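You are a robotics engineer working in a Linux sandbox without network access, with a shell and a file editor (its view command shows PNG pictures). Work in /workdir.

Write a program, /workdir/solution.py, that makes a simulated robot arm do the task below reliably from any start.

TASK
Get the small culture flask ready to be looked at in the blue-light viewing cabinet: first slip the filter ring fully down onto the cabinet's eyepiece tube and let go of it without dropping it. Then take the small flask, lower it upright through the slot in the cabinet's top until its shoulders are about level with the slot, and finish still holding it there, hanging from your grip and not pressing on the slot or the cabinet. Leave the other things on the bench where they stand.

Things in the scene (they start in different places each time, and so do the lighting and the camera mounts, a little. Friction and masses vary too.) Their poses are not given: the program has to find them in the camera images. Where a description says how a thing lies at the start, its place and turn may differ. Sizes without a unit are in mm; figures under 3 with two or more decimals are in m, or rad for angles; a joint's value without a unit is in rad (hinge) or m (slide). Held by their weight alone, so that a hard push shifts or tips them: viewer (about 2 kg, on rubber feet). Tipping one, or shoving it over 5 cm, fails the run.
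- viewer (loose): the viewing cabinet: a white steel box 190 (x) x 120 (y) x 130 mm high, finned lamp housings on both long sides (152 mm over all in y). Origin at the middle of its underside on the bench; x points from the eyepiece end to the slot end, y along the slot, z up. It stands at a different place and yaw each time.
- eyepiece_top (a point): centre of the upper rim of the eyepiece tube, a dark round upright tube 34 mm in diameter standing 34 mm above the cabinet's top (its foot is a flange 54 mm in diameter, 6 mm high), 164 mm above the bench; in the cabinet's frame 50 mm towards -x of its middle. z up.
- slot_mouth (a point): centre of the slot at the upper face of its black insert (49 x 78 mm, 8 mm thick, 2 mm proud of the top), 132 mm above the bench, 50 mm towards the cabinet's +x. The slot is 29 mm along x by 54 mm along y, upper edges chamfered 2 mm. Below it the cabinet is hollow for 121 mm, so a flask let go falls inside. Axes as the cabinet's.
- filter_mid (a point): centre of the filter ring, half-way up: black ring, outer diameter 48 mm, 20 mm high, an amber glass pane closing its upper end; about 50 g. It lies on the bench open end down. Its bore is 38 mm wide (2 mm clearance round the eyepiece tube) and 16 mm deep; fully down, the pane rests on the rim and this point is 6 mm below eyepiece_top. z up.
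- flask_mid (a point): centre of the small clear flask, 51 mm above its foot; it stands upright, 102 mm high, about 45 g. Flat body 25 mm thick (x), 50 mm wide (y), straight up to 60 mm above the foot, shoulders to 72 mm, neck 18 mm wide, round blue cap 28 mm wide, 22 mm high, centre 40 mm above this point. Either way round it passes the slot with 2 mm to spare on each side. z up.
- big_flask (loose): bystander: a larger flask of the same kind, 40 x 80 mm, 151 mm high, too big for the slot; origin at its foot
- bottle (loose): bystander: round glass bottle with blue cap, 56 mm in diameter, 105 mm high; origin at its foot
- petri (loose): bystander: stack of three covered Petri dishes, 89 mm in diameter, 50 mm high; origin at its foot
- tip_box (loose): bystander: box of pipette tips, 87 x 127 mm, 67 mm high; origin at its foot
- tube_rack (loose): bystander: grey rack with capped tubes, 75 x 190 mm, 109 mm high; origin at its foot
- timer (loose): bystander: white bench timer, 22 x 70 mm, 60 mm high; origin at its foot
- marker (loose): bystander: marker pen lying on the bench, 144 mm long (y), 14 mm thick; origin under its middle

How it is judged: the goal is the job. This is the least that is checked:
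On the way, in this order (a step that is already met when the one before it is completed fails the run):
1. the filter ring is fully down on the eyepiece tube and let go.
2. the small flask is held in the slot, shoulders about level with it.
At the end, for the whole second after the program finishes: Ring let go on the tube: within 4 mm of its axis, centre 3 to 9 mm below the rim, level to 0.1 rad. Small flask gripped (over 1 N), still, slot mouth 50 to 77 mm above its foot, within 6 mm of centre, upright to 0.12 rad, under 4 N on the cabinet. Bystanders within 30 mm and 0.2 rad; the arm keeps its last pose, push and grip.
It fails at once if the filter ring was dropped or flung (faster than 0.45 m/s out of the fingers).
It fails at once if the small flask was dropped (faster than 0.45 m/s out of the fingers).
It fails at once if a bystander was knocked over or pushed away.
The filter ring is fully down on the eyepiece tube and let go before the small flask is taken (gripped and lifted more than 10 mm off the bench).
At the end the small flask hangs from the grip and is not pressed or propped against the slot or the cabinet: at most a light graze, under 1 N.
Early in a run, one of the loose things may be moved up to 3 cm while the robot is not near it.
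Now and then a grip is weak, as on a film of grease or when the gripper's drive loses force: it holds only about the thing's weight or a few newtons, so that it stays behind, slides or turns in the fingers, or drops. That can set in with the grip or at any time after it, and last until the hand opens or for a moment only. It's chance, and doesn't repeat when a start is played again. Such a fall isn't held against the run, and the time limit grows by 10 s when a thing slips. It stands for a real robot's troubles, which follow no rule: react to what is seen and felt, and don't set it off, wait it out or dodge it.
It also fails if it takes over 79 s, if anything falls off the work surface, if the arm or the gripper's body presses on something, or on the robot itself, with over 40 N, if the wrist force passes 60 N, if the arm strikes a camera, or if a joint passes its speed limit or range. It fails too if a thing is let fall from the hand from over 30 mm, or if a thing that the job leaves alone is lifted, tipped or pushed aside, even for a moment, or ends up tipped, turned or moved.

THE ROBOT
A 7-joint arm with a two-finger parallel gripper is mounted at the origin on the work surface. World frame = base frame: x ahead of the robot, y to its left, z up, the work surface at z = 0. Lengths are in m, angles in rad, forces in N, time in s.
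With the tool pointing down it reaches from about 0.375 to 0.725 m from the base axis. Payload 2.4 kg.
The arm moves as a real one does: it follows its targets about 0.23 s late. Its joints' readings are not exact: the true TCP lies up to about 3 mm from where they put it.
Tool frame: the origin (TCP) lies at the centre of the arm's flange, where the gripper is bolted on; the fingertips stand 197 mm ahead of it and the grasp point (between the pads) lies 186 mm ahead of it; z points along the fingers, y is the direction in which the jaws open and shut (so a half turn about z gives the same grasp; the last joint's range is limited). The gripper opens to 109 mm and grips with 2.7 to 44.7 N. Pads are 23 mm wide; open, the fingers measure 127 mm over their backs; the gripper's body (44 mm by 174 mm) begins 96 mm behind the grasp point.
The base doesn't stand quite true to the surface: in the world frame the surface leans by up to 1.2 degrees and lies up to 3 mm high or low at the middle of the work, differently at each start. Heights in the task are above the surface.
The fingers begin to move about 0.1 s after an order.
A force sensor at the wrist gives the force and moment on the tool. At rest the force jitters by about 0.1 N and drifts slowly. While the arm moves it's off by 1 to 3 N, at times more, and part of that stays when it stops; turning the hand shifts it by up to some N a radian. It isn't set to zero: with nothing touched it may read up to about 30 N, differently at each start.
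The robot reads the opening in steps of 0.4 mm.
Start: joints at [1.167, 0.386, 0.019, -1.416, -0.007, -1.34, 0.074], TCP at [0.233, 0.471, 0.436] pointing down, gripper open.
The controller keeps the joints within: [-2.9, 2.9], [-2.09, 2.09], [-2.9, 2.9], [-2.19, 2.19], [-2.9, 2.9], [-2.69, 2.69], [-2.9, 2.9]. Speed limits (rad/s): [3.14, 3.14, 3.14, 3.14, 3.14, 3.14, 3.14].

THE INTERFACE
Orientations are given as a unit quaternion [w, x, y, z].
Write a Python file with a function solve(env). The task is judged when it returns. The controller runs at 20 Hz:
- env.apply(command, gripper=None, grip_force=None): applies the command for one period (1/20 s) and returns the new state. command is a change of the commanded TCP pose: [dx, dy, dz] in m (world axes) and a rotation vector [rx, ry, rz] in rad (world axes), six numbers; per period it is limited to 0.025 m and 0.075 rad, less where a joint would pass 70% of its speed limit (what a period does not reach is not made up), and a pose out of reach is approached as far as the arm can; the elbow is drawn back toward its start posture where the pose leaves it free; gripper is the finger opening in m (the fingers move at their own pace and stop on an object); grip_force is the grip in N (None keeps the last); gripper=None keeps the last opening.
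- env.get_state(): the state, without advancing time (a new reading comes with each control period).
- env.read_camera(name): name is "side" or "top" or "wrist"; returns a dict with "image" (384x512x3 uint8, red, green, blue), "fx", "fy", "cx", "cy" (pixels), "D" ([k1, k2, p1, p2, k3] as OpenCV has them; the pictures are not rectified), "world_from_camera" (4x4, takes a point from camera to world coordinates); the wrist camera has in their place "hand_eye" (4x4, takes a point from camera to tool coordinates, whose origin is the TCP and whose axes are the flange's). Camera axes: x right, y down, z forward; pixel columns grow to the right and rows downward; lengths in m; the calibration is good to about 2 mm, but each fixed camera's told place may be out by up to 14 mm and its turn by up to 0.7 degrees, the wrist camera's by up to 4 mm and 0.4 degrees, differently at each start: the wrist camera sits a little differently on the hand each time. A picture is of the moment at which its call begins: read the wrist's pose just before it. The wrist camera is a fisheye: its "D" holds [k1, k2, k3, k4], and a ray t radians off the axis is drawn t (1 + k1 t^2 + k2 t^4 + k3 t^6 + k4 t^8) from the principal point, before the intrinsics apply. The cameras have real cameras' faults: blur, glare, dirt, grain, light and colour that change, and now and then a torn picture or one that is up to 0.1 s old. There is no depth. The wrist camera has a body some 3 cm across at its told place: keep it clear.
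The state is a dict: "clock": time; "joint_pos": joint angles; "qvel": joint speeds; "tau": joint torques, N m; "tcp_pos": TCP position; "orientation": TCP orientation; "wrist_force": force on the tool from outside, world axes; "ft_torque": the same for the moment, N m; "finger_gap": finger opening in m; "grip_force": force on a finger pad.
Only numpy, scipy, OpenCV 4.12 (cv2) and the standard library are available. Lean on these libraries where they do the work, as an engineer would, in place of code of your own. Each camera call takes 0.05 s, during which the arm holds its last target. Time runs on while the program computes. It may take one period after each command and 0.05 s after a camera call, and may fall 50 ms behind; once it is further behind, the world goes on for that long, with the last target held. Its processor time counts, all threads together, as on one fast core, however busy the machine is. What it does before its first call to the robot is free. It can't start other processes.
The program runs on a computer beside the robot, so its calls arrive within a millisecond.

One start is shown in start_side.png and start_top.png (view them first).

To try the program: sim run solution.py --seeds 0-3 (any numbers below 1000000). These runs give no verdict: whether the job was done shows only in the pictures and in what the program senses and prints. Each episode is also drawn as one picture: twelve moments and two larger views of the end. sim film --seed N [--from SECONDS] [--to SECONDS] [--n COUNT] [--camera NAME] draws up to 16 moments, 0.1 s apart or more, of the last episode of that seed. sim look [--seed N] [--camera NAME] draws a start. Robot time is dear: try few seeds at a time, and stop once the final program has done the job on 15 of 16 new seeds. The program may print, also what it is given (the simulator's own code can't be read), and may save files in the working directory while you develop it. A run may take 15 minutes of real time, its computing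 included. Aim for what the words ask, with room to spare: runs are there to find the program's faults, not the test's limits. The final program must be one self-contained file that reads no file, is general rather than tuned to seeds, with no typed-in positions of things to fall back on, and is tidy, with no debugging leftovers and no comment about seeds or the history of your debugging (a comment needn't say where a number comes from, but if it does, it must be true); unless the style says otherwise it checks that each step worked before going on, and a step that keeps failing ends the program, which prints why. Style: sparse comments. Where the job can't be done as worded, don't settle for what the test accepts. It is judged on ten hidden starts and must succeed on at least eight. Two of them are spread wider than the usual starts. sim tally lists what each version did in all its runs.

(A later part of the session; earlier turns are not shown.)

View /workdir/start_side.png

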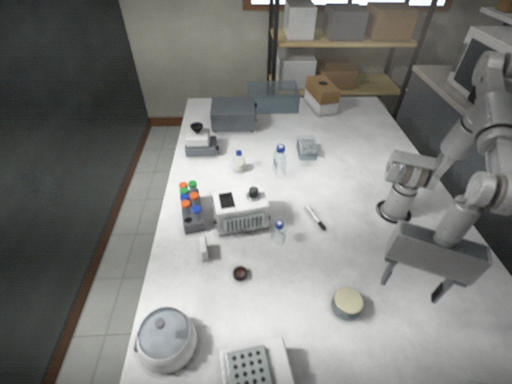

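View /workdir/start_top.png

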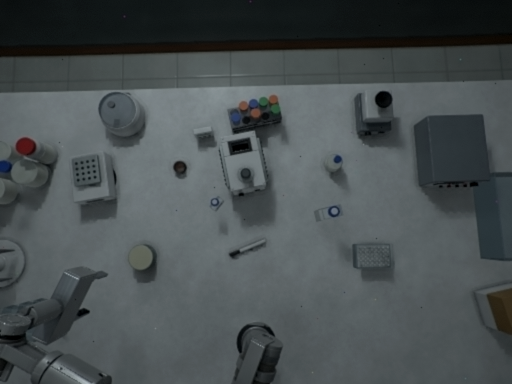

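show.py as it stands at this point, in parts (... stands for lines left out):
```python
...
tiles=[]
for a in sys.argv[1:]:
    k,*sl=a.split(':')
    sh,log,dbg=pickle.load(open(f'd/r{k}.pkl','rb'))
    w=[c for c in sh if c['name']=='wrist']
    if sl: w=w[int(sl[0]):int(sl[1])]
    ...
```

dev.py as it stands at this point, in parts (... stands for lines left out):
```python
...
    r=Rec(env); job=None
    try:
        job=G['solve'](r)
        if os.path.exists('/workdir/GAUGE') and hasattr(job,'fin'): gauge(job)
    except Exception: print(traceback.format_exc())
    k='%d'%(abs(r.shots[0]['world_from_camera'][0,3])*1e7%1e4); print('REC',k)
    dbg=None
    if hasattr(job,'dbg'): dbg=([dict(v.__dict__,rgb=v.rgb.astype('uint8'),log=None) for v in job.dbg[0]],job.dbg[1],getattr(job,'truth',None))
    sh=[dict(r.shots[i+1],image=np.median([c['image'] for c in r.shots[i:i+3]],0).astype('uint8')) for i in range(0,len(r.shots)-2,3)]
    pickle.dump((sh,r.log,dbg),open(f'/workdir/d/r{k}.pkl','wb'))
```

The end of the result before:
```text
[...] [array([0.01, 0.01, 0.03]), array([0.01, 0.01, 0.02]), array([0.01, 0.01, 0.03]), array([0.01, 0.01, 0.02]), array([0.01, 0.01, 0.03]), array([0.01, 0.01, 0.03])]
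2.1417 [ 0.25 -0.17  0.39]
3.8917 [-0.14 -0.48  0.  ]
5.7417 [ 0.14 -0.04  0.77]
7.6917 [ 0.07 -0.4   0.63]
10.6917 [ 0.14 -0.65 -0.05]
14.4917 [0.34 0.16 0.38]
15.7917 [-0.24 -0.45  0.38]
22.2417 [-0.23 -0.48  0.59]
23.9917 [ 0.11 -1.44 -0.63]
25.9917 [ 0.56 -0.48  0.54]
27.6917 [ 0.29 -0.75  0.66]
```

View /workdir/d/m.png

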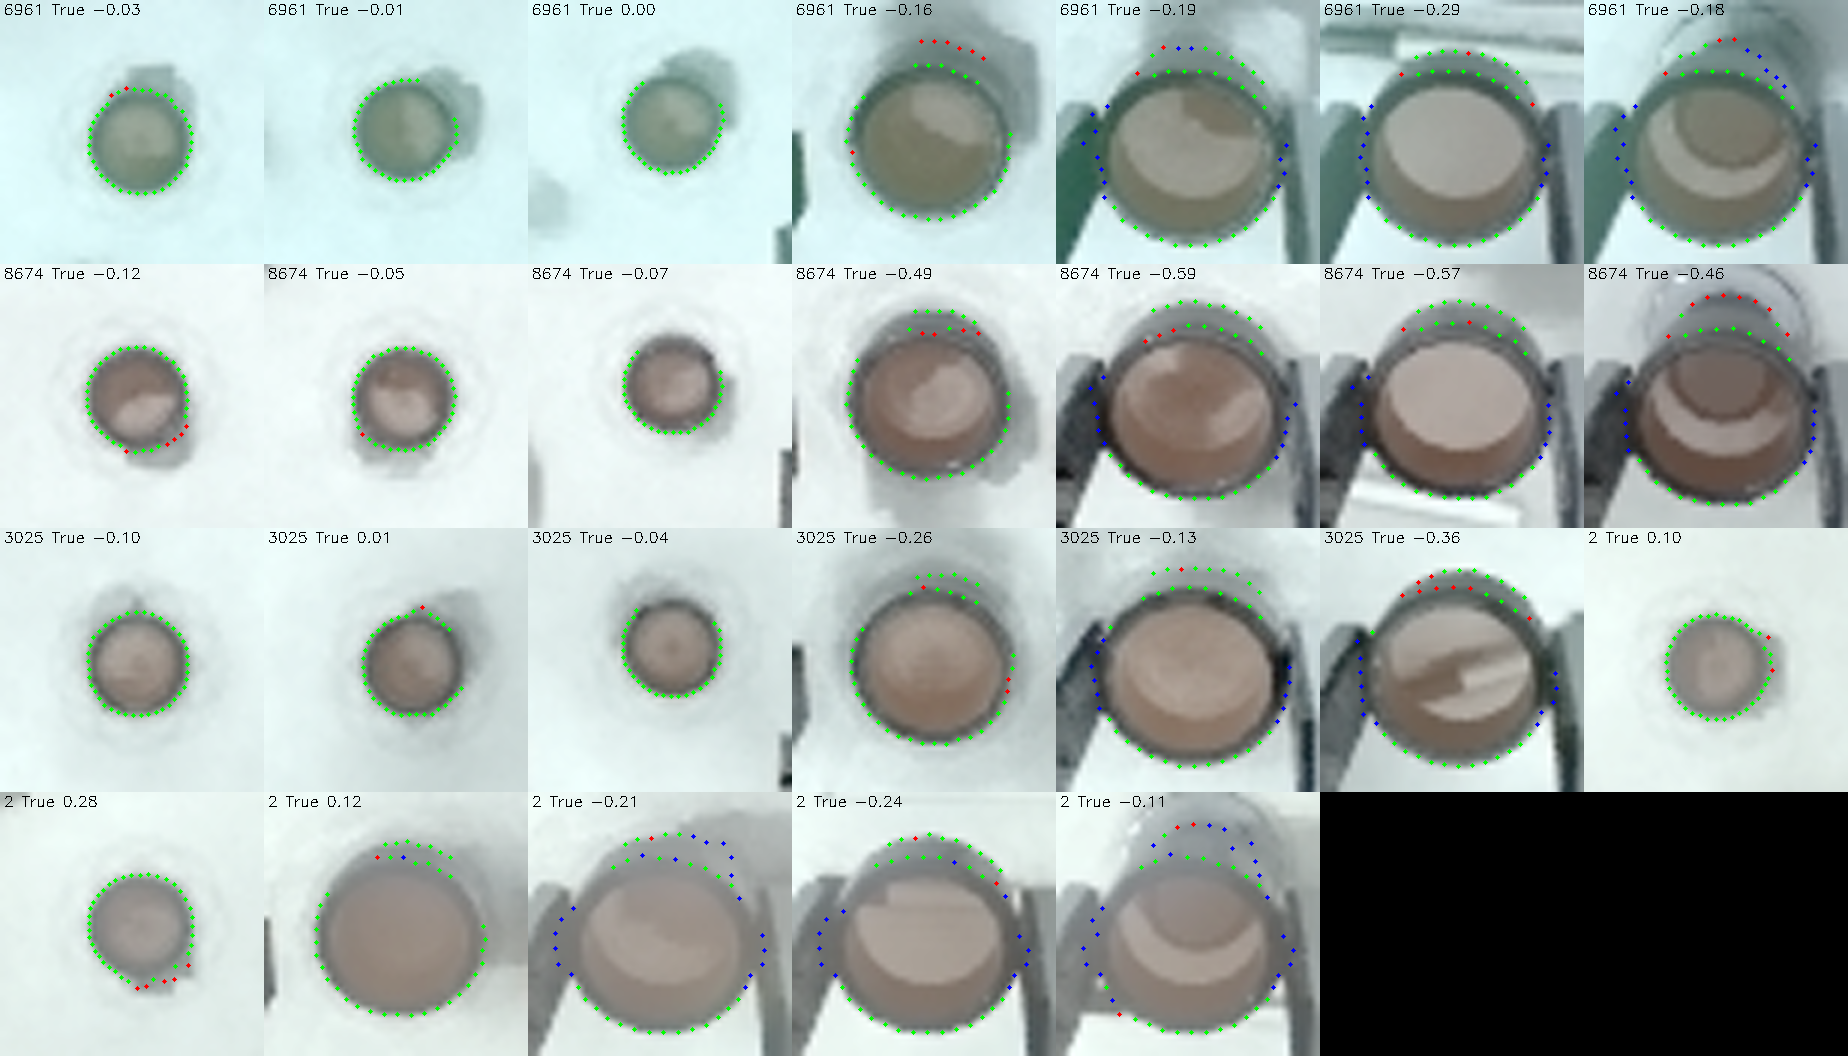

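```bash
cd /workdir; cat > t6.py <<'E'
import solution
from solution import *
import pickle,sys
np.set_printoptions(precision=2,suppress=True,linewidth=200)
tiles=[]
for k in sys.argv[1:]:
    sh,lg,dbg=pickle.load(open(f'd/r{k}.pkl','rb'))
    vd=dbg[0][-1]; mount=np.linalg.inv(vd['tool'])@vd['pose']
    W=[(c['s'],View(c,c['image'],tool_pose(c['s']),c['s']['finger_gap'])) for c in sh if c['name']=='wrist' and .02<c['s']['finger_gap']<.03]
    for s,v in W[:4]:
        v.pose=v.tool@mount; out=[]; ps=np.radians(np.arange(-10,10.1,.5))
        for a in ps:
            Rl=Rot.from_rotvec([0,a,0]).as_matrix()@DOWN
            foot=np.array([0,0,.186])-Rl@(0,0,.091)
            out.append(edge_evidence(v,to_world(v.tool,foot),v.tool[:3,:3]@Rl,[0.0])[0])
        print(k,round(s['clock']),np.degrees(ps[np.argmax(out)]),np.array(out[::2]).round())
        im=v.rgb[170:230,218:278,::-1]; im=cv2.resize((255*(im/im.max())).astype('uint8'),None,fx=7,fy=7,interpolation=cv2.INTER_CUBIC); tiles.append(im)
tiles+=[tiles[0]*0]*(-len(tiles)%4)
cv2.imwrite('d/m.png',np.vstack([np.hstack(tiles[i:i+4]) for i in range(0,len(tiles),4)]))
E
python3 t6.py 6961 8674 3025 2
```

View /workdir/d/m.png

```text
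6961 38 0.0 [35. 40. 40. 36. 42. 55. 60. 58. 56. 68. 77. 76. 69. 61. 66. 71. 73. 74. 69. 61. 65.]
6961 41 0.5 [24. 32. 34. 31. 38. 48. 54. 53. 50. 61. 66. 64. 51. 38. 39. 40. 47. 55. 55. 53. 59.]
6961 43 10.0 [ 39.  39.  40.  38.  43.  54.  59.  57.  58.  74.  85.  83.  86.  88.  90.  91.  87.  96. 103. 106. 110.]
6961 48 2.5 [30. 21. 20. 27. 42. 55. 63. 68. 70. 71. 74. 74. 75. 72. 75. 74. 59. 42. 34. 37. 43.]
8674 37 0.5 [30. 28. 30. 35. 39. 44. 47. 51. 60. 71. 78. 79. 73. 66. 65. 64. 59. 50. 45. 42. 41.]
8674 40 0.5 [36. 33. 34. 39. 45. 50. 52. 57. 66. 80. 90. 90. 83. 73. 71. 71. 69. 64. 62. 67. 72.]
8674 42 0.0 [23. 26. 30. 35. 40. 46. 49. 53. 65. 80. 90. 87. 80. 79. 76. 66. 54. 49. 61. 70. 74.]
8674 47 -1.5000000000000002 [35. 32. 31. 34. 46. 62. 66. 69. 70. 68. 68. 68. 66. 65. 64. 61. 56. 47. 46. 43. 56.]
3025 57 0.5 [ 58.  63.  63.  58.  60.  69.  75.  76.  79.  94. 103. 103.  94.  87.  89.  95.  99.  98.  95.  89.  90.]
3025 60 0.5 [33. 40. 47. 49. 50. 57. 63. 66. 73. 86. 95. 95. 88. 81. 78. 78. 75. 80. 83. 81. 83.]
3025 62 7.0 [ 44.  48.  48.  47.  52.  61.  68.  70.  71.  81.  87.  89.  89.  88.  82.  84.  97. 108. 106. 102.  98.]
3025 67 5.5 [ 57.  53.  44.  39.  41.  49.  65.  73.  77.  76.  71.  73.  82.  88.  91. 100. 101.  91.  78.  66.  60.]
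2 41 4.5 [26. 26. 26. 26. 26. 27. 29. 30. 34. 38. 41. 43. 46. 50. 54. 54. 52. 51. 49. 48. 47.]
2 43 0.0 [25. 31. 37. 39. 38. 37. 39. 42. 52. 62. 67. 64. 55. 46. 44. 48. 54. 59. 63. 64. 61.]
2 45 9.0 [14. 15. 19. 22. 26. 31. 36. 41. 49. 57. 62. 63. 63. 58. 47. 37. 45. 58. 67. 70. 70.]
2 50 -2.5 [20. 18. 19. 23. 33. 50. 58. 61. 61. 56. 53. 55. 57. 55. 52. 42. 32. 28. 26. 28. 41.]
```

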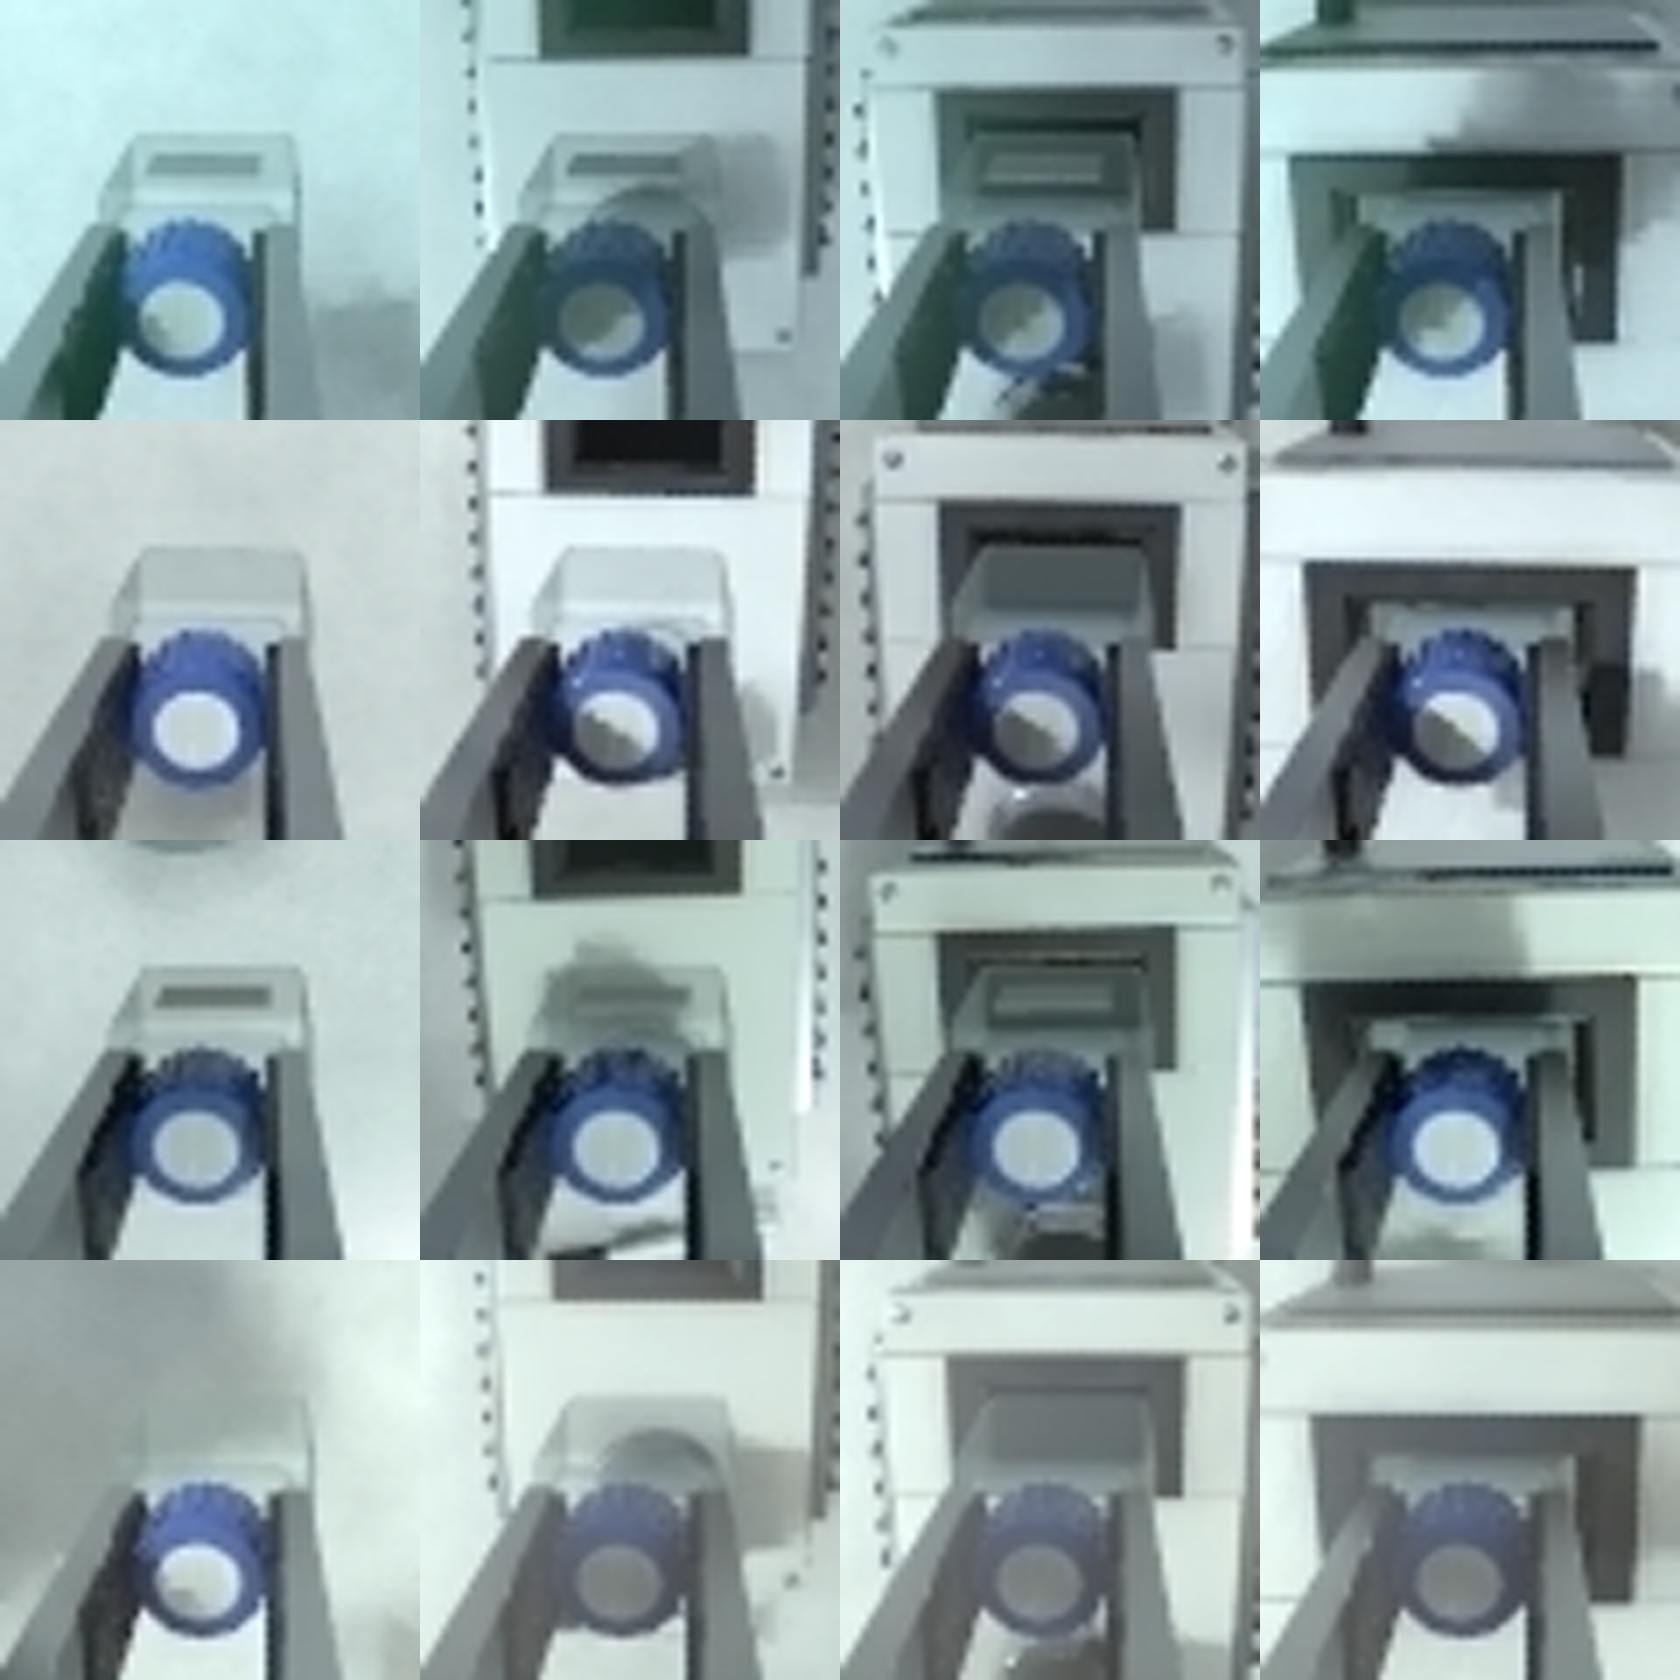

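```bash
cd /workdir; cp solution.py v2.py; python3 - <<'E'
s=open('solution.py').read()
def rep(a,b):
    global s
    assert s.count(a)==1,(s.count(a),a); s=s.replace(a,b)
rep("    view.dbg = (px + offset[:, None] * normal, good, usable, x)\n","")
rep("0.003, 0.012, 0.012]","0.003, 0.010, 0.010]")
rep("np.ravel([(0.05, 0.05, 0.003 if f else 0.0007, 1.0) for f in self.floors])","np.tile([0.05, 0.05, 0.0007, 1.0], len(self.floors))")
rep("""        if score > 0.55:
            self.put(""","""        if score > 0.55 and np.linalg.norm(xy - p[:2]) < 0.07:
            self.put(""")
rep("""            if np.linalg.norm(self.at() - self.p) > 0.005:
                log('resync', self.at() - self.p, self.p)
                self.resync()
""","""            self.resync(1.0 if np.linalg.norm(self.at() - self.p) > 0.002 else 0.5)
""")
rep("""    def resync(self):
        self.p, self.R = self.at(), self.tool[:3, :3]
""","""    def resync(self, share):
        \"\"\"Corrects the count by the pose read at rest, as part of a command may not have been carried out.\"\"\"
        miss = Rot.from_matrix(self.tool[:3, :3] @ self.R.T).as_rotvec()
        self.p = self.p + share * (self.at() - self.p)
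        self.R = Rot.from_rotvec(share * miss).as_matrix() @ self.R
""")
rep("""        self.held_gap = None
        self.resync()
""","""        self.held_gap = None
        self.p, self.R = self.at(), self.tool[:3, :3]
""")
rep("np.hanning(8)[1:-1])\n        for u","np.hanning(12 if self.held_gap else 8)[1:-1])\n        for u")
rep('raise Setback("it slipped out of the fingers")','raise Slipped("it slipped out of the fingers")')
rep('''

def turn(yaw)''','''

class Slipped(Setback):
    """The fingers have lost what they held."""


def turn(yaw)''')
rep('''

class Scene:''','''

def flask_pitch(view, top, R):
    """How far the held flask has clearly swung about the jaws' axis; `top` and R are in the tool's frame."""
    pitches, evidence = np.radians(np.arange(-7, 8)), []
    for pitch in pitches:
        swung = Rot.from_euler("y", pitch).as_matrix()
        foot = GRASP * UP + swung @ (top + (CAP_TOP - GRASP) * UP)
        evidence.append(edge_evidence(view, to_world(view.tool, foot), view.tool[:3, :3] @ swung @ R, [0.0])[0])
    log('pitch', np.round(evidence))
    return pitches[np.argmax(evidence)] if max(evidence) > 1.15 * max(evidence[6:9]) else 0.0


class Scene:''')
s=s[:s.index("# Height of the grasp point above")]+'''# Height of the grasp point above the thing's foot, opening on the way in, and the gap when it is held.
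GRASPS = {"ring": (0.017, 0.068, 2 * RING_R), "flask": (0.091, 0.046, 2 * CAP_R)}
MAX_SLIDE = 0.004
CARRY = CLEAR + GRASPS["flask"][0]
LEDGE = np.array([-0.048, 0, CABINET_TOP])  # the flat of the cabinet's top between the insert and the tube


class Job:
    def __init__(self, env):
        self.arm, self.scene = Arm(env), Scene()
        self.guesses = {}
        self.held = self.taken_at = self.top = self.twist = None

    @property
    def axis(self):
        return self.scene.lean()[:, 2]

    def hand(self, yaw):
        return self.scene.lean() @ turn(yaw) @ DOWN

    def rise(self, z, speed=0.25):
        self.arm.rise(self.scene.height(self.arm.p) + z, speed)

    def look_from(self, near, offset, z, yaw, **options):
        xy = near[:2] + turn(yaw)[:2, :2] @ offset
        xy *= np.clip(np.hypot(*xy), *REACH) / np.hypot(*xy)
        self.arm.move(np.r_[xy, z + self.scene.height(xy)], self.hand(yaw), **options)
        return self.scene.calibrate(self.arm.look())

    # Finding things

    def survey(self):
        for _ in range(3):
            top = self.arm.look("top")
            score, xy, yaw = find_cabinet(top, BENCH)[0]
            if score > 0.55:
                self.scene.put("cabinet", xy, yaw)
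                self.guesses = {thing: finder(top, BENCH) for thing, finder in FINDERS.items()}
                return
        raise Setback("the cabinet was not found")

    def search_again(self, thing):
        p = self.arm.p
        views = [self.look_from(p, (-0.08, 0), HOVER + 0.05, bearing(p), gripper=0.109), self.arm.look("top")]
        self.guesses[thing] = ranked(c for view in views for c in FINDERS[thing](view, BENCH))[:3]
        log('guesses', self.guesses[thing])

    def identify(self, thing):
        """Looks from two sides at the places where the thing may be, until it is recognised; gives the views."""
        for score, xy, _ in self.guesses[thing]:
            if score < 0.5:
                break
            self.scene.put(thing, xy)
            side = 1 if self.arm.p[1] > xy[1] else -1
            views, seen = [], False
            for s in (side, -side):
                views.append(self.look_from(xy, (-0.055, 0.03 * s), HOVER, bearing(xy) - 0.5 * s, gripper=0.109))
                seen |= self.scene.track(views[-1], thing)
                xy = self.scene.point(thing)
            if seen:
                return views
        raise Setback(f"the {thing} was not found standing upright")

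    # Taking and setting down

    def room(self, thing, views):
        """A function giving, for a turn of the hand, its least distance from the neighbours when it grasps."""
        z, opening, _ = GRASPS[thing]
        centre = self.scene.point(thing)
        area = around(centre, 0.16)
        low, tall = caps_at(views, area, centre[2] + 0.097, 0.012), caps_at(views, area, centre[2] + 0.147, 0.026)
        low, tall = (c[np.linalg.norm((c - centre)[:, :2], axis=1) > 0.04] for c in (low, tall))
        cabinet = self.scene.point("cabinet", box_points((-0.15, -0.076, 0), (0.05, 0.076, 0), 21)[::21])

        def room(yaw):
            fingers, body = (centre, yaw, 0.012, opening / 2 + 0.012), (centre, yaw, 0.022, 0.087)
            gaps = [clearance(cabinet, *fingers), clearance(low, *fingers) - 0.012, clearance(tall, *fingers) - 0.02]
            if z + GRASP - BODY < TUBE_TOP:
                gaps += [clearance(cabinet, *body), clearance(tall, *body), max(clearance(low, *body), 0) + 0.008]
            return min(gaps)

        return room

    def grasp_yaw(self, thing, room, preferred):
        yaws = preferred + np.radians(np.arange(-90, 90, 7.5))
        yaw = max(yaws, key=lambda a: min(room(a), 0.025) - 0.003 * abs(a - preferred))
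        log('room', round(room(yaw), 3), round(yaw, 2), round(preferred, 2))
        radial = bearing(self.scene.point(thing))
        return yaw if abs(yaw - radial) < 2.0 else radial + wrap(yaw - radial, np.pi)

    def grasp(self, thing, yaw):
        """From above the thing: looks once more and closes the fingers on it; gives that view."""
        arm, scene = self.arm, self.scene
        z, opening, width = GRASPS[thing]
        above = scene.point(thing, (z + 0.031) * UP)
        arm.move(above, self.hand(yaw), speed=0.25, gripper=opening)
        view = arm.look()
        if not scene.track(view, thing):
            raise Setback(f"the {thing} is not seen below the hand")
        if np.linalg.norm((scene.point(thing, (z + 0.031) * UP) - above)[:2]) > 0.007:
            raise Setback(f"the {thing} has moved")
        spot = scene.point(thing, z * UP)
        if arm.lower(spot, self.axis, 0.045, arm.pushed_up(4)):
            log('touch', arm.at() - spot)
            if (arm.at() - spot) @ self.axis > 0.004:
                raise Setback(f"the fingers met something on the way down to the {thing}")
            spot = arm.at() + 0.002 * self.axis
        arm.align(spot)
        gap = arm.fingers(0.0)
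        log('gap', gap, arm.state['grip_force'])
        if abs(gap - width) > 0.003:
            raise Setback(f"the fingers missed the {thing}")
        self.held, self.taken_at, arm.held_gap = thing, arm.tool, gap
        self.top = self.grasped_top()
        return view

    def take(self, thing, yaw):
        """Grasps the thing and lifts it a little, until the grip is sound; gives the last view before the grasp."""
        for _ in range(3):
            view = self.grasp(thing, yaw)
            try:
                self.arm.move(self.arm.p + 0.018 * self.axis, speed=0.08)
                if self.grip_is_sound(self.arm.look()):
                    return view
                self.set_down(to_world(self.taken_at, GRASP * UP))
            except Slipped:
                self.let_go()
            print(f"The grip on the {thing} was weak; gripping it again.")
        raise Setback(f"the grip on the {thing} stays weak")

    def grasped_top(self):
        """Where the top of the held part was in the tool's frame once the jaws had centred it."""
        return to_local(self.taken_at, self.scene.point(self.held, TOPS[MAIN_PART[self.held]])) * (1, 0, 1)

    def slide(self, view):
        """Measures the held thing across the jaws and along the fingers; gives how far it has slid out."""
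        self.scene.calibrate(view)
        first = self.grasped_top()
        for shift in (0, 0.009, -0.009, 0.018):
            guess = to_world(view.tool, self.top + shift * UP)
            px = fit_outline(view, MAIN_PART[self.held], guess, view.tool[:3, :3] @ DOWN)
            if px is not None:
                fit = least_squares(lambda yz: view.project(to_world(view.tool, np.r_[first[0], yz])) - px[0], first[1:])
                self.top = np.r_[first[0], fit.x]
                break
        log('grip', px is not None and shift, first * 1e3, (self.top - first) * 1e3, round(self.arm.state['grip_force'], 1))
        return self.top[2] - first[2]

    def grip_is_sound(self, view):
        return abs(self.slide(view)) < MAX_SLIDE and self.arm.state["grip_force"] > 0.75 * GRIP_FORCE

    def bring(self, local, target, yaw, speed):
        self.arm.move(target - self.hand(yaw) @ (local - GRASP * UP), self.hand(yaw), speed)

    def let_go(self):
        self.arm.fingers(GRASPS[self.held][1])
        self.held = None

    def set_down(self, spot):
        """Stands the held thing on what is below it; `spot` is the grasp point if it has not slid."""
        slid = max(self.top[2] - self.grasped_top()[2], 0)
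        self.arm.move(spot + (slid + 0.007) * self.axis, speed=0.12)
        self.arm.lower(spot + (slid - 0.004) * self.axis, self.axis, 0.015, self.arm.pushed_up(1.5))
        self.let_go()

    def put_back(self):
        spot = to_world(self.taken_at, GRASP * UP)
        height = CLEAR + GRASPS[self.held][0]
        self.rise(height, 0.12)
        self.arm.move(np.r_[spot[:2], self.arm.p[2]], self.taken_at[:3, :3], 0.25, settle=False)
        self.set_down(spot)

    # The ring

    def fit_ring(self):
        arm, scene = self.arm, self.scene
        views = self.identify("ring")
        yaw = self.ring_yaw(views, scene.yaw("cabinet"))
        arm.move(scene.point("ring", HOVER * UP), self.hand(yaw), gripper=GRASPS["ring"][1])
        views.append(arm.look())
        scene.track(views[-1], "ring")
        first, yaw = yaw, self.ring_yaw(views, yaw)
        if yaw != first:
            arm.move(scene.point("ring", HOVER * UP), self.hand(yaw), settle=False)
        self.take("ring", yaw)

        self.rise(HOVER + 0.008)
        view = self.look_from(scene.point("cabinet", TOPS["tube"]), (-0.07, 0), HOVER + 0.008, scene.yaw("cabinet"),
                              speed=0.3)
        scene.put("cabinet", scene.point("cabinet"), scene.yaw("cabinet"))
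        if not scene.track(view, "cabinet"):
            raise Setback("the cabinet was not recognised")
        log('tube', scene.measure(view, "cabinet", "tube"))
        self.slide(view)
        self.bring(self.top + RING_H * UP, scene.point("cabinet", TOPS["tube"] + 0.009 * UP), scene.yaw("cabinet"), 0.2)
        view = arm.look()
        scene.track(view, "cabinet")
        self.slide(view)
        self.push_ring_on()
        self.let_go()
        if not self.ring_is_on():
            raise Setback("the ring is not seen on the tube")

    def ring_yaw(self, views, preferred):
        if np.linalg.norm(self.scene.point("ring") - self.scene.point("cabinet")) < 0.3:
            any(self.scene.track(view, "cabinet") for view in reversed(views))
        return self.grasp_yaw("ring", self.room("ring", views), preferred)

    def push_ring_on(self):
        arm, axis, mouth = self.arm, self.axis, self.top + RING_H * UP
        for dx, dy in ((0, 0), (1, 0), (-1, 0), (0, 1), (0, -1), (0, 0)):
            rim = self.scene.point("cabinet", TOPS["tube"] + 0.0025 * np.array([dx, dy, 0]))
            arm.align(rim + 0.007 * axis, mouth)
            touch = arm.lower(rim - (BORE_DEPTH + 0.006) * axis, axis, 0.017, arm.pushed_up(3), mouth)
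            depth = (rim - arm.at(mouth)) @ axis
            log('ring depth', touch, (rim - arm.at(mouth)) * 1e3)
            if depth > BORE_DEPTH - 0.006:
                return
            arm.move(arm.p + (depth + 0.007) * axis, speed=0.05)
        raise Setback("the ring does not go onto the tube")

    def ring_is_on(self):
        scene = self.scene
        self.rise(HOVER, 0.12)
        view = self.look_from(scene.point("cabinet"), (-0.045, 0), HOVER, scene.yaw("cabinet"), gripper=0.109)
        scene.track(view, "cabinet")
        seat = scene.point("cabinet", TOPS["tube"] - BORE_DEPTH * UP)
        score, xy, _ = find_ring(scene.calibrate(view), around(seat, 0.06), seat[2])[0]
        log('on tube', round(score, 2), (xy - seat[:2]) * 1e3, scene.x[:9] * 1e3)
        return score > 0.5 and np.linalg.norm(xy - seat[:2]) < 0.0065

    def ring_stage(self):
        for tries_left in (2, 1, 0):
            try:
                return self.fit_ring()
            except Setback as why:
                if not tries_left:
                    raise
                print(f"Trying the ring again: {why}.")
            from_tube = self.arm.p - self.scene.point("cabinet", TOPS["tube"])
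            self.clear_hand()
            if np.linalg.norm(from_tube[:2]) < 0.07 and self.ring_is_on():
                return None
            self.search_again("ring")

    def clear_hand(self):
        try:
            if self.arm.held_gap:
                self.put_back()
        except Slipped as why:
            print(f"On the way back {why}.")
        if self.held:
            self.let_go()
        self.rise(HOVER)

    # The flask

    def hold_flask(self):
        scene = self.scene
        views = self.identify("flask")
        radial = bearing(scene.point("flask"))
        body = radial + wrap(flask_yaw(map(scene.calibrate, views), *scene.pose("flask")) - radial, np.pi)
        room = self.room("flask", views)
        free_all_round = min(room(a) for a in np.linspace(0, np.pi, 12)) > 0.005
        self.take_flask(views, body, self.grasp_yaw("flask", room, body), 0.125 if free_all_round else HOVER)

        for _ in range(3):
            if not self.bring_flask_to_slot():
                print("The flask is not held soundly; gripping it again.")
                self.take("flask", self.park_flask())
            elif self.lower_flask():
                return
            else:
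                print("The flask does not hang freely in the slot; taking it again.")
                yaw = self.park_flask()
                self.take_flask([], scene.yaw("cabinet"), yaw, 0.125)
        raise Setback("the flask could not be hung in the slot")

    def take_flask(self, views, body, yaw, z):
        """Views the flask from several sides at height z to learn its turn, then takes it."""
        arm, scene = self.arm, self.scene
        side = np.sign(wrap(heading(arm.R) - body)) or 1
        if arm.p[2] > scene.point("flask", z * UP)[2] + 0.01:
            arm.move(scene.point("flask", HOVER * UP), self.hand(body + side), settle=False, gripper=GRASPS["flask"][1])
        else:
            arm.move(scene.point("flask", z * UP), settle=False, gripper=GRASPS["flask"][1])
        for a in (1.0, 0.5, -0.5, -1.0):
            arm.move(scene.point("flask", z * UP), self.hand(body + side * a), speed=0.25)
            views.append(arm.look())
            scene.track(views[-1], "flask")
        if z == HOVER:
            arm.move(scene.point("flask", z * UP), self.hand(yaw), settle=False)
        views.append(self.take("flask", yaw))
        log('first body', np.degrees(body), [round(float(np.degrees(flask_yaw([scene.calibrate(v)], *scene.pose("flask")))), 1) for v in views])
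        body = flask_yaw(map(scene.calibrate, views), *scene.pose("flask"))
        log('body', np.degrees(body))
        self.dbg = (views, scene.pose("flask"), body)
        self.twist = wrap(heading(self.taken_at) - body, np.pi)

    def slot_yaw(self):
        return self.scene.yaw("cabinet") + self.twist

    def look_past_flask(self):
        """Measures the slot with the flask in hand; tells whether the flask still sits well in the fingers."""
        view = self.arm.look()
        sound = self.grip_is_sound(view)
        upright = DOWN @ turn(-self.twist)
        pitch = flask_pitch(view, self.top, upright)
        view.mask(to_world(view.tool, self.top - box_points((-0.015, -0.027, 0), (0.015, 0.027, CAP_TOP), 2) @ upright.T))
        before = self.scene.point("cabinet")
        log('cab', self.scene.track(view, "cabinet"), (self.scene.point("cabinet") - before) * 1e3)
        return sound, pitch

    def bring_flask_to_slot(self):
        arm, scene = self.arm, self.scene
        self.rise(CARRY)
        arm.move(scene.point("cabinet", LEDGE * (1, 1, 0) + CARRY * UP), self.hand(self.slot_yaw()), 0.3)
        sound, pitch = self.look_past_flask()
        if not sound or pitch:
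            return False
        arm.move(scene.point("cabinet", (CARRY - 0.015) * UP), speed=0.2, settle=False)
        self.bring(self.top + CAP_TOP * UP, scene.point("cabinet", (SLOT_TOP + 0.009) * UP), self.slot_yaw(), 0.15)
        return self.look_past_flask()[0]

    def park_flask(self):
        """Stands the flask on the cabinet's top, next to the slot; gives the hand's turn."""
        arm, scene = self.arm, self.scene
        spot = scene.point("cabinet", LEDGE + GRASPS["flask"][0] * UP)
        over = spot + (0.015 + max(self.top[2] - self.grasped_top()[2], 0)) * self.axis
        if np.linalg.norm((arm.p - spot)[:2]) > 0.01:
            arm.move(arm.p + self.axis * ((over - arm.p) @ self.axis), speed=0.08, settle=False)
            arm.move(over, self.hand(self.slot_yaw()), 0.1, settle=False)
        self.set_down(spot)
        scene.put("flask", arm.at(self.top + CAP_TOP * UP), floor=CABINET_TOP)
        return heading(arm.R)

    def lower_flask(self):
        """Lowers the flask to its shoulders, backing away from any wall it touches; tells whether it hangs free."""
        arm, axis, yaw = self.arm, self.axis, self.slot_yaw()
        mouth = self.scene.point("cabinet", TOPS["insert"])
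        arm.align(mouth + 0.007 * axis, self.top + CAP_TOP * UP)
        zero = arm.wrench(6)

        def side_force(wrench):
            # The moment shows a side force far more finely than the force reading does.
            return np.cross(axis, (wrench - zero)[3:]) / ((arm.tool[:3, 3] - mouth) @ axis)

        def touching(wrench):
            return np.linalg.norm(side_force(wrench)) > 0.6 or wrench[2] - zero[2] > 3

        depth = 0.008
        for _ in range(10):
            top = self.top
            touched = arm.lower(mouth - depth * axis, axis, 0.04 if depth == SHOULDERS else 0.02, touching, top + CAP_TOP * UP)
            wrench = arm.wrench(0 if touched else 12 if depth == SHOULDERS else 2)
            side, load = side_force(wrench), wrench - zero
            push = np.linalg.norm(side)
            log('lower', touched, (arm.at(top + CAP_TOP * UP) - mouth) * 1e3, side, round(load[2], 2), round(load[5], 3))
            if touched and push < 0.12 * load[2]:
                return False
            if touched or push > 0.2:
                mouth = mouth + 0.001 * side / push
                yaw += 0.015 * np.clip(load[5] / (0.025 * push), -1, 1)
                arm.move(arm.p + 0.001 * (side / push + axis * touched), self.hand(yaw))
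                continue
            self.slide(arm.look())
            if abs(self.top[2] - top[2]) > MAX_SLIDE:
                return False
            if depth == SHOULDERS:
                self.fin = (mouth, axis, top + CAP_TOP * UP, yaw)
                return True
            depth = SHOULDERS
        return False

    def flask_stage(self):
        for tries_left in (2, 1, 0):
            try:
                return self.hold_flask()
            except Setback as why:
                if not tries_left or self.arm.held_gap:
                    raise
                print(f"Trying the flask again: {why}.")
            self.clear_hand()
            self.search_again("flask")


def log(*a):
    print('%.1f' % ENV.get_state()['clock'], *a)


def solve(env):
    global ENV
    ENV = env
    job = Job(env)
    try:
        job.survey()
        job.ring_stage()
        job.flask_stage()
        log('done')
    except Setback as why:
        print(f"Stopped: {why}.")
    return job
'''
rep("        return p + R @ local\n","        return p + local @ R.T\n")
rep('(find_ring if thing == "ring" else find_flask)(view','FINDERS[thing](view')
rep("def insert_score(",'FINDERS = {"ring": find_ring, "flask": find_flask}\n\n\ndef insert_score(')
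open('solution.py','w').write(s)
s=open('dev.py').read()
s=s.replace("and hasattr(job,'fin')","and hasattr(job,'fin') and job.arm.state['clock']<58 and job.arm.state['grip_force']>20")
s=s.replace("pickle.dump((sh,r.log,dbg)","pickle.dump((sh[:70],r.log,dbg)")
open('dev.py','w').write(s)
E
time sim run dev.py --seeds 12,42,58,28
```

```text
seed 12: ran (60.04 s, 0.99 s of it while the program computed)
  peaks (forces smoothed over 0.04 s; joint_speed as a share of its limit): {'wrist_N': 10.1, 'joint_speed': 0.49}
  printed:
    4.1 search cabinet 0.49 [0.488 0.002] [-0.086  0.016]
    4.1 not seen cabinet
    4.1 search cabinet 0.79 [ 0.598 -0.012] [0.024 0.002]
    4.1 not seen cabinet
    4.1 room 0.027 -0.96 -0.17
    6.5 search cabinet 0.87 [ 0.596 -0.014] [0.022 0.   ]
    6.5 room 0.025 -0.96 -0.96
    10.7 gap 0.048112 24.993485422746744
    11.9 grip 0 [  0.062  -0.    183.083] [ 0.    -0.327  0.105] 25.0
    14.8 tube True
    14.8 grip 0 [  0.18   -0.    183.068] [ 0.    -0.276  0.361] 25.0
    16.2 grip 0 [  0.236  -0.    182.875] [ 0.    -0.155  1.022] 25.0
    19.0 ring depth True [-0.045  0.213 17.773]
    21.2 on tube 0.89 [2. 0.] [-1.696 -1.228  1.055 -4.106 -0.244  1.77   1.32  11.267 -9.355]
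    22.6 search flask 0.86 [ 0.528 -0.158] [ 0.002 -0.012]
    24.5 room 0.04 -0.38 -0.38
    34.4 gap 0.027548 24.999360144138336
    35.5 grip 0 [  0.649  -0.    174.526] [ 0.    -0.142 -0.446] 25.0
    35.6 first body -21.99716687680295 [-23.2, -21.5, -23.7, -21.5, -21.2, -18.7, -19.5]
    35.7 body -21.49724757035266
    38.3 grip 0 [  0.649  -0.    174.526] [ 0.    -0.026 -0.193] 25.0
    38.4 pitch [53. 58. 69. 77. 78. 80. 86. 93. 91. 84. 77. 72. 76. 83. 88.]
    38.4 cab True [-0.132  0.123  0.024]
    40.3 grip 0 [  0.654  -0.    174.487] [ 0.    -0.163 -0.289] 25.0
    40.4 pitch [ 50.  53.  62.  70.  72.  76.  87.  94.  93.  90.  87.  81.  76.  89. 105.]
    40.4 cab True [0.02  0.007 0.002]
    42.6 lower False [ 0.073 -0.1   -7.758] [ 0.04   0.063 -0.   ] 0.17 0.006
    42.8 grip 0 [  0.656  -0.    174.47 ] [ 0.    -0.101 -0.462] 25.0
    45.2 lower False [  0.533  -0.713 -66.153] [-0.048  0.012 -0.001] -0.03 -0.005
    45.4 grip 0 [  0.656  -0.    174.47 ] [ 0.    -0.074 -0.431] 25.0
    45.4 done
    GAUGE axis 0 [ 1.49 -2.72] centre -0.61 play 4.21
    GAUGE axis 1 [ 1.89 -2.19] centre -0.15 play 4.08
    GAUGE yaw [ 4.94 -4.89] centre 0.02
    REC 6501
seed 42: ran (70.93 s, 0.93 s of it while the program computed)
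  peaks (forces smoothed over 0.04 s; joint_speed as a share of its limit): {'wrist_N': 10.75, 'joint_speed': 0.78}
  printed:
    5.2 search cabinet 0.91 [ 0.62  -0.078] [-0.028  0.018]
    5.2 room 0.019 1.44 0.0
    7.2 room 0.02 1.44 1.44
    11.2 gap 0.046948 24.999700784683228
    12.4 grip 0 [  0.18   -0.    183.284] [ 0.    -0.042 -0.92 ] 25.0
    15.6 tube True
    15.6 grip 0 [  0.236  -0.    183.294] [ 0.    -0.131  0.735] 25.0
    17.0 grip 0 [  0.3    -0.    183.175] [ 0.    -0.447  1.718] 25.0
    19.6 ring depth True [-0.375  0.114 13.986]
    21.8 on tube 0.88 [ 0. -0.] [ 1.272  0.193  0.19  -2.725 -6.355  2.588  0.098  8.167 -0.268]
    23.9 search flask 0.87 [0.48 0.33] [-0.004  0.004]
    25.7 room 0.313 0.13 0.13
    36.3 gap 0.027548 24.998334646224976
    37.4 grip 0 [  0.032  -0.    174.46 ] [ 0.    -0.138 -0.05 ] 25.0
    37.5 first body 7.499490440594598 [8.2, 6.0, 9.0, 8.2, 7.0, 6.7, 8.2]
    37.6 body 7.749700497271541
    41.7 grip 0 [  0.032  -0.    174.46 ] [ 0.    -0.271 -0.155] 25.0
    41.7 pitch [36. 45. 55. 61. 61. 63. 69. 73. 70. 65. 59. 56. 64. 71. 72.]
    41.8 cab True [-0.03  -0.055 -0.035]
    43.8 grip 0 [  0.028  -0.    174.486] [ 0.    -0.186 -0.344] 25.0
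    43.8 pitch [ 46.  57.  66.  72.  72.  80.  90.  95.  92.  87.  83.  81.  87.  94. 100.]
    43.8 cab True [-0.056 -0.033  0.18 ]
    46.1 lower False [-0.028  0.075 -7.665] [-0.049  0.029  0.   ] -0.36 0.001
    46.3 grip 0 [  0.022  -0.    174.422] [ 0.    -0.251 -0.193] 25.0
    48.7 lower False [  0.062   1.026 -66.043] [-0.041  0.038  0.   ] -0.23 0.015
    48.9 grip 0 [  0.022  -0.    174.422] [ 0.    -0.439 -0.345] 25.0
    48.9 done
    GAUGE axis 0 [12.14 -8.11] centre 2.02 play 20.26
    GAUGE axis 1 [ 2.36 -1.7 ] centre 0.33 play 4.05
    GAUGE yaw [31.8  31.24] centre 31.52
    REC 6733
seed 58: ran (66.64 s, 1.84 s of it while the program computed)
  peaks (forces smoothed over 0.04 s; joint_speed as a share of its limit): {'wrist_N': 5.61, 'joint_speed': 0.47}
  printed:
    3.4 search ring 0.7 [ 0.578 -0.124] [0.02  0.018]
    5.2 room -0.003 -1.75 -0.17
    7.9 search cabinet 0.53 [ 0.655 -0.114] [-0.048 -0.066]
    7.9 not seen cabinet
    7.9 room -0.002 -1.75 -1.75
    11.9 gap 0.04656 25.003832462243736
    The grip on the ring was weak; gripping it again.
    14.4 search ring 0.66 [ 0.586 -0.127] [ 0.012 -0.004]
    Trying the ring again: the ring has moved.
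    17.5 guesses [(0.6890907287597656, array([ 0.586, -0.124]), 0.0), (0.46869713068008423, array([ 0.62 , -0.066]), 0.0), (0.4505497217178345, array([ 0.546, -0.066]), 0.0)]
    20.8 room -0.0 -1.74 -0.17
    23.4 search ring 0.7 [ 0.588 -0.125] [0.002 0.   ]
    23.5 search cabinet 0.46 [ 0.597 -0.026] [-0.106  0.02 ]
    23.5 not seen cabinet
    23.6 room 0.002 -1.74 -1.74
    27.6 gap 0.04656 24.987599322812457
    28.8 grip 0 [  0.039  -0.    183.147] [ 0.    -1.077 -1.071] 25.0
    32.5 tube True
    32.5 grip 0 [ -0.053  -0.    183.613] [ 0.    -0.971 -1.307] 25.0
    33.9 grip 0 [  0.091  -0.    183.101] [ 0.    -1.213  0.571] 25.0
    36.2 ring depth True [ 0.331 -0.144 15.616]
    38.4 on tube 0.74 [ 2. -0.] [ -0.937  -2.904  -1.171 -12.84   -4.993   3.601  -1.639  -8.588   9.095]
    40.5 search flask 0.8 [0.564 0.384] [0.002 0.012]
    42.5 room 0.305 1.17 1.17
    52.7 gap 0.027548 24.999363720417023
    53.8 grip 0 [  0.052   0.    174.395] [ 0.    -0.578  0.068] 25.0
    53.9 first body 67.25332394552439 [68.8, 67.0, 66.5, 68.3, 65.5, 66.8, 66.8]
    54.0 body 66.75285108851605
    57.8 grip 0 [  0.052   0.    174.395] [ 0.    -0.388  0.235] 25.0
    57.8 pitch [34. 34. 42. 48. 49. 51. 58. 62. 60. 52. 45. 44. 44. 52. 57.]
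    57.9 cab True [ 0.094 -0.064  0.079]
    59.8 grip 0 [  0.06    0.    174.307] [ 0.    -0.379 -1.402] 25.0
    59.8 pitch [32. 36. 46. 54. 57. 54. 62. 69. 68. 63. 58. 56. 59. 65. 67.]
    59.9 cab True [ 0.049 -0.136  0.067]
    62.3 lower False [-0.056 -0.012 -7.799] [ 0.036  0.004 -0.   ] -0.24 -0.006
    62.4 grip 0.009 [  0.062  -0.    174.22 ] [ 0.    -0.454  0.432] 25.0
    64.8 lower False [ -0.549   0.669 -66.227] [ 0.052  0.018 -0.   ] -0.21 -0.002
    65.0 grip 0 [  0.062  -0.    174.22 ] [ 0.    -0.577  0.12 ] 25.0
    65.0 done
    REC 8074
seed 28: ran (61.43 s, 0.93 s of it while the program computed)
  peaks (forces smoothed over 0.04 s; joint_speed as a share of its limit): {'wrist_N': 9.8, 'joint_speed': 0.51}
  printed:
    4.0 search ring 0.87 [ 0.646 -0.264] [ 0.008 -0.02 ]
    6.0 search cabinet 0.93 [ 0.596 -0.036] [-0.01  -0.018]
    6.0 room 0.061 -0.35 -0.35
    7.5 search cabinet 0.33 [ 0.597 -0.088] [ 0.002 -0.054]
    7.5 not seen cabinet
    7.5 room 0.061 -0.35 -0.35
    10.9 gap 0.047336 24.998410507295148
    12.1 grip 0 [ -0.033  -0.    182.846] [ 0.    -0.199 -0.518] 25.0
    15.6 tube True
    15.6 grip 0 [  0.167  -0.    182.515] [ 0.    -0.161 -0.098] 25.0
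    17.0 grip 0 [  0.179  -0.    182.428] [ 0.    -0.479  0.608] 25.0
    19.6 ring depth True [ 0.116  0.019 16.928]
    21.8 on tube 0.85 [0. 0.] [-1.231  0.358  0.21  -1.311 -3.392  2.048  0.371  9.906 -0.849]
    23.1 search flask 0.8 [ 0.46  -0.116] [ 0.006 -0.016]
    24.9 room 0.025 -1.82 -1.29
    35.0 gap 0.027548 24.999310076236725
    36.2 grip 0 [  0.024   0.    174.834] [ 0.    -0.172  0.377] 25.0
    36.3 first body -73.99979311298586 [-76.0, -74.2, -73.5, -76.2, -75.7, -72.7, -74.7]
    36.3 body -74.49980543948801
    39.3 grip 0 [  0.024   0.    174.834] [ 0.    -0.313  0.64 ] 25.0
    39.3 pitch [30. 27. 27. 32. 39. 48. 57. 62. 59. 51. 40. 33. 29. 29. 30.]
    39.4 cab True [-0.054  0.007 -0.023]
    41.3 grip 0 [  0.02    0.    174.817] [ 0.    -0.127  0.316] 25.0
    41.4 pitch [25. 23. 23. 26. 33. 46. 60. 68. 66. 58. 51. 48. 47. 48. 50.]
    41.4 cab True [-0.07  -0.033  0.016]
    43.8 lower False [ 0.032 -0.012 -7.686] [0.005 0.031 0.   ] -0.2 0.001
    43.9 grip 0 [  0.015   0.    174.769] [ 0.    -0.064  0.364] 25.0
    46.4 lower False [  0.571  -0.042 -66.106] [-0.002  0.01  -0.   ] -0.04 0.001
    46.5 grip False [  0.015   0.    174.769] [ 0.    -0.064  0.364] 25.0
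    46.5 done
    GAUGE axis 0 [ 1.03 -2.91] centre -0.94 play 3.95
    GAUGE axis 1 [ 1.75 -2.34] centre -0.29 play 4.09
    GAUGE yaw [ 5.69 -4.51] centre 0.59
    REC 3472
seed 12 drawn, picture: /workdir/pics/film_14_12.png
seed 28 drawn, picture: /workdir/pics/film_14_28.png
seed 42 drawn, picture: /workdir/pics/film_14_42.png
seed 58 drawn, picture: /workdir/pics/film_14_58.png
4 run

real	1m30.134s
user	0m0.033s
sys	0m0.004s
```

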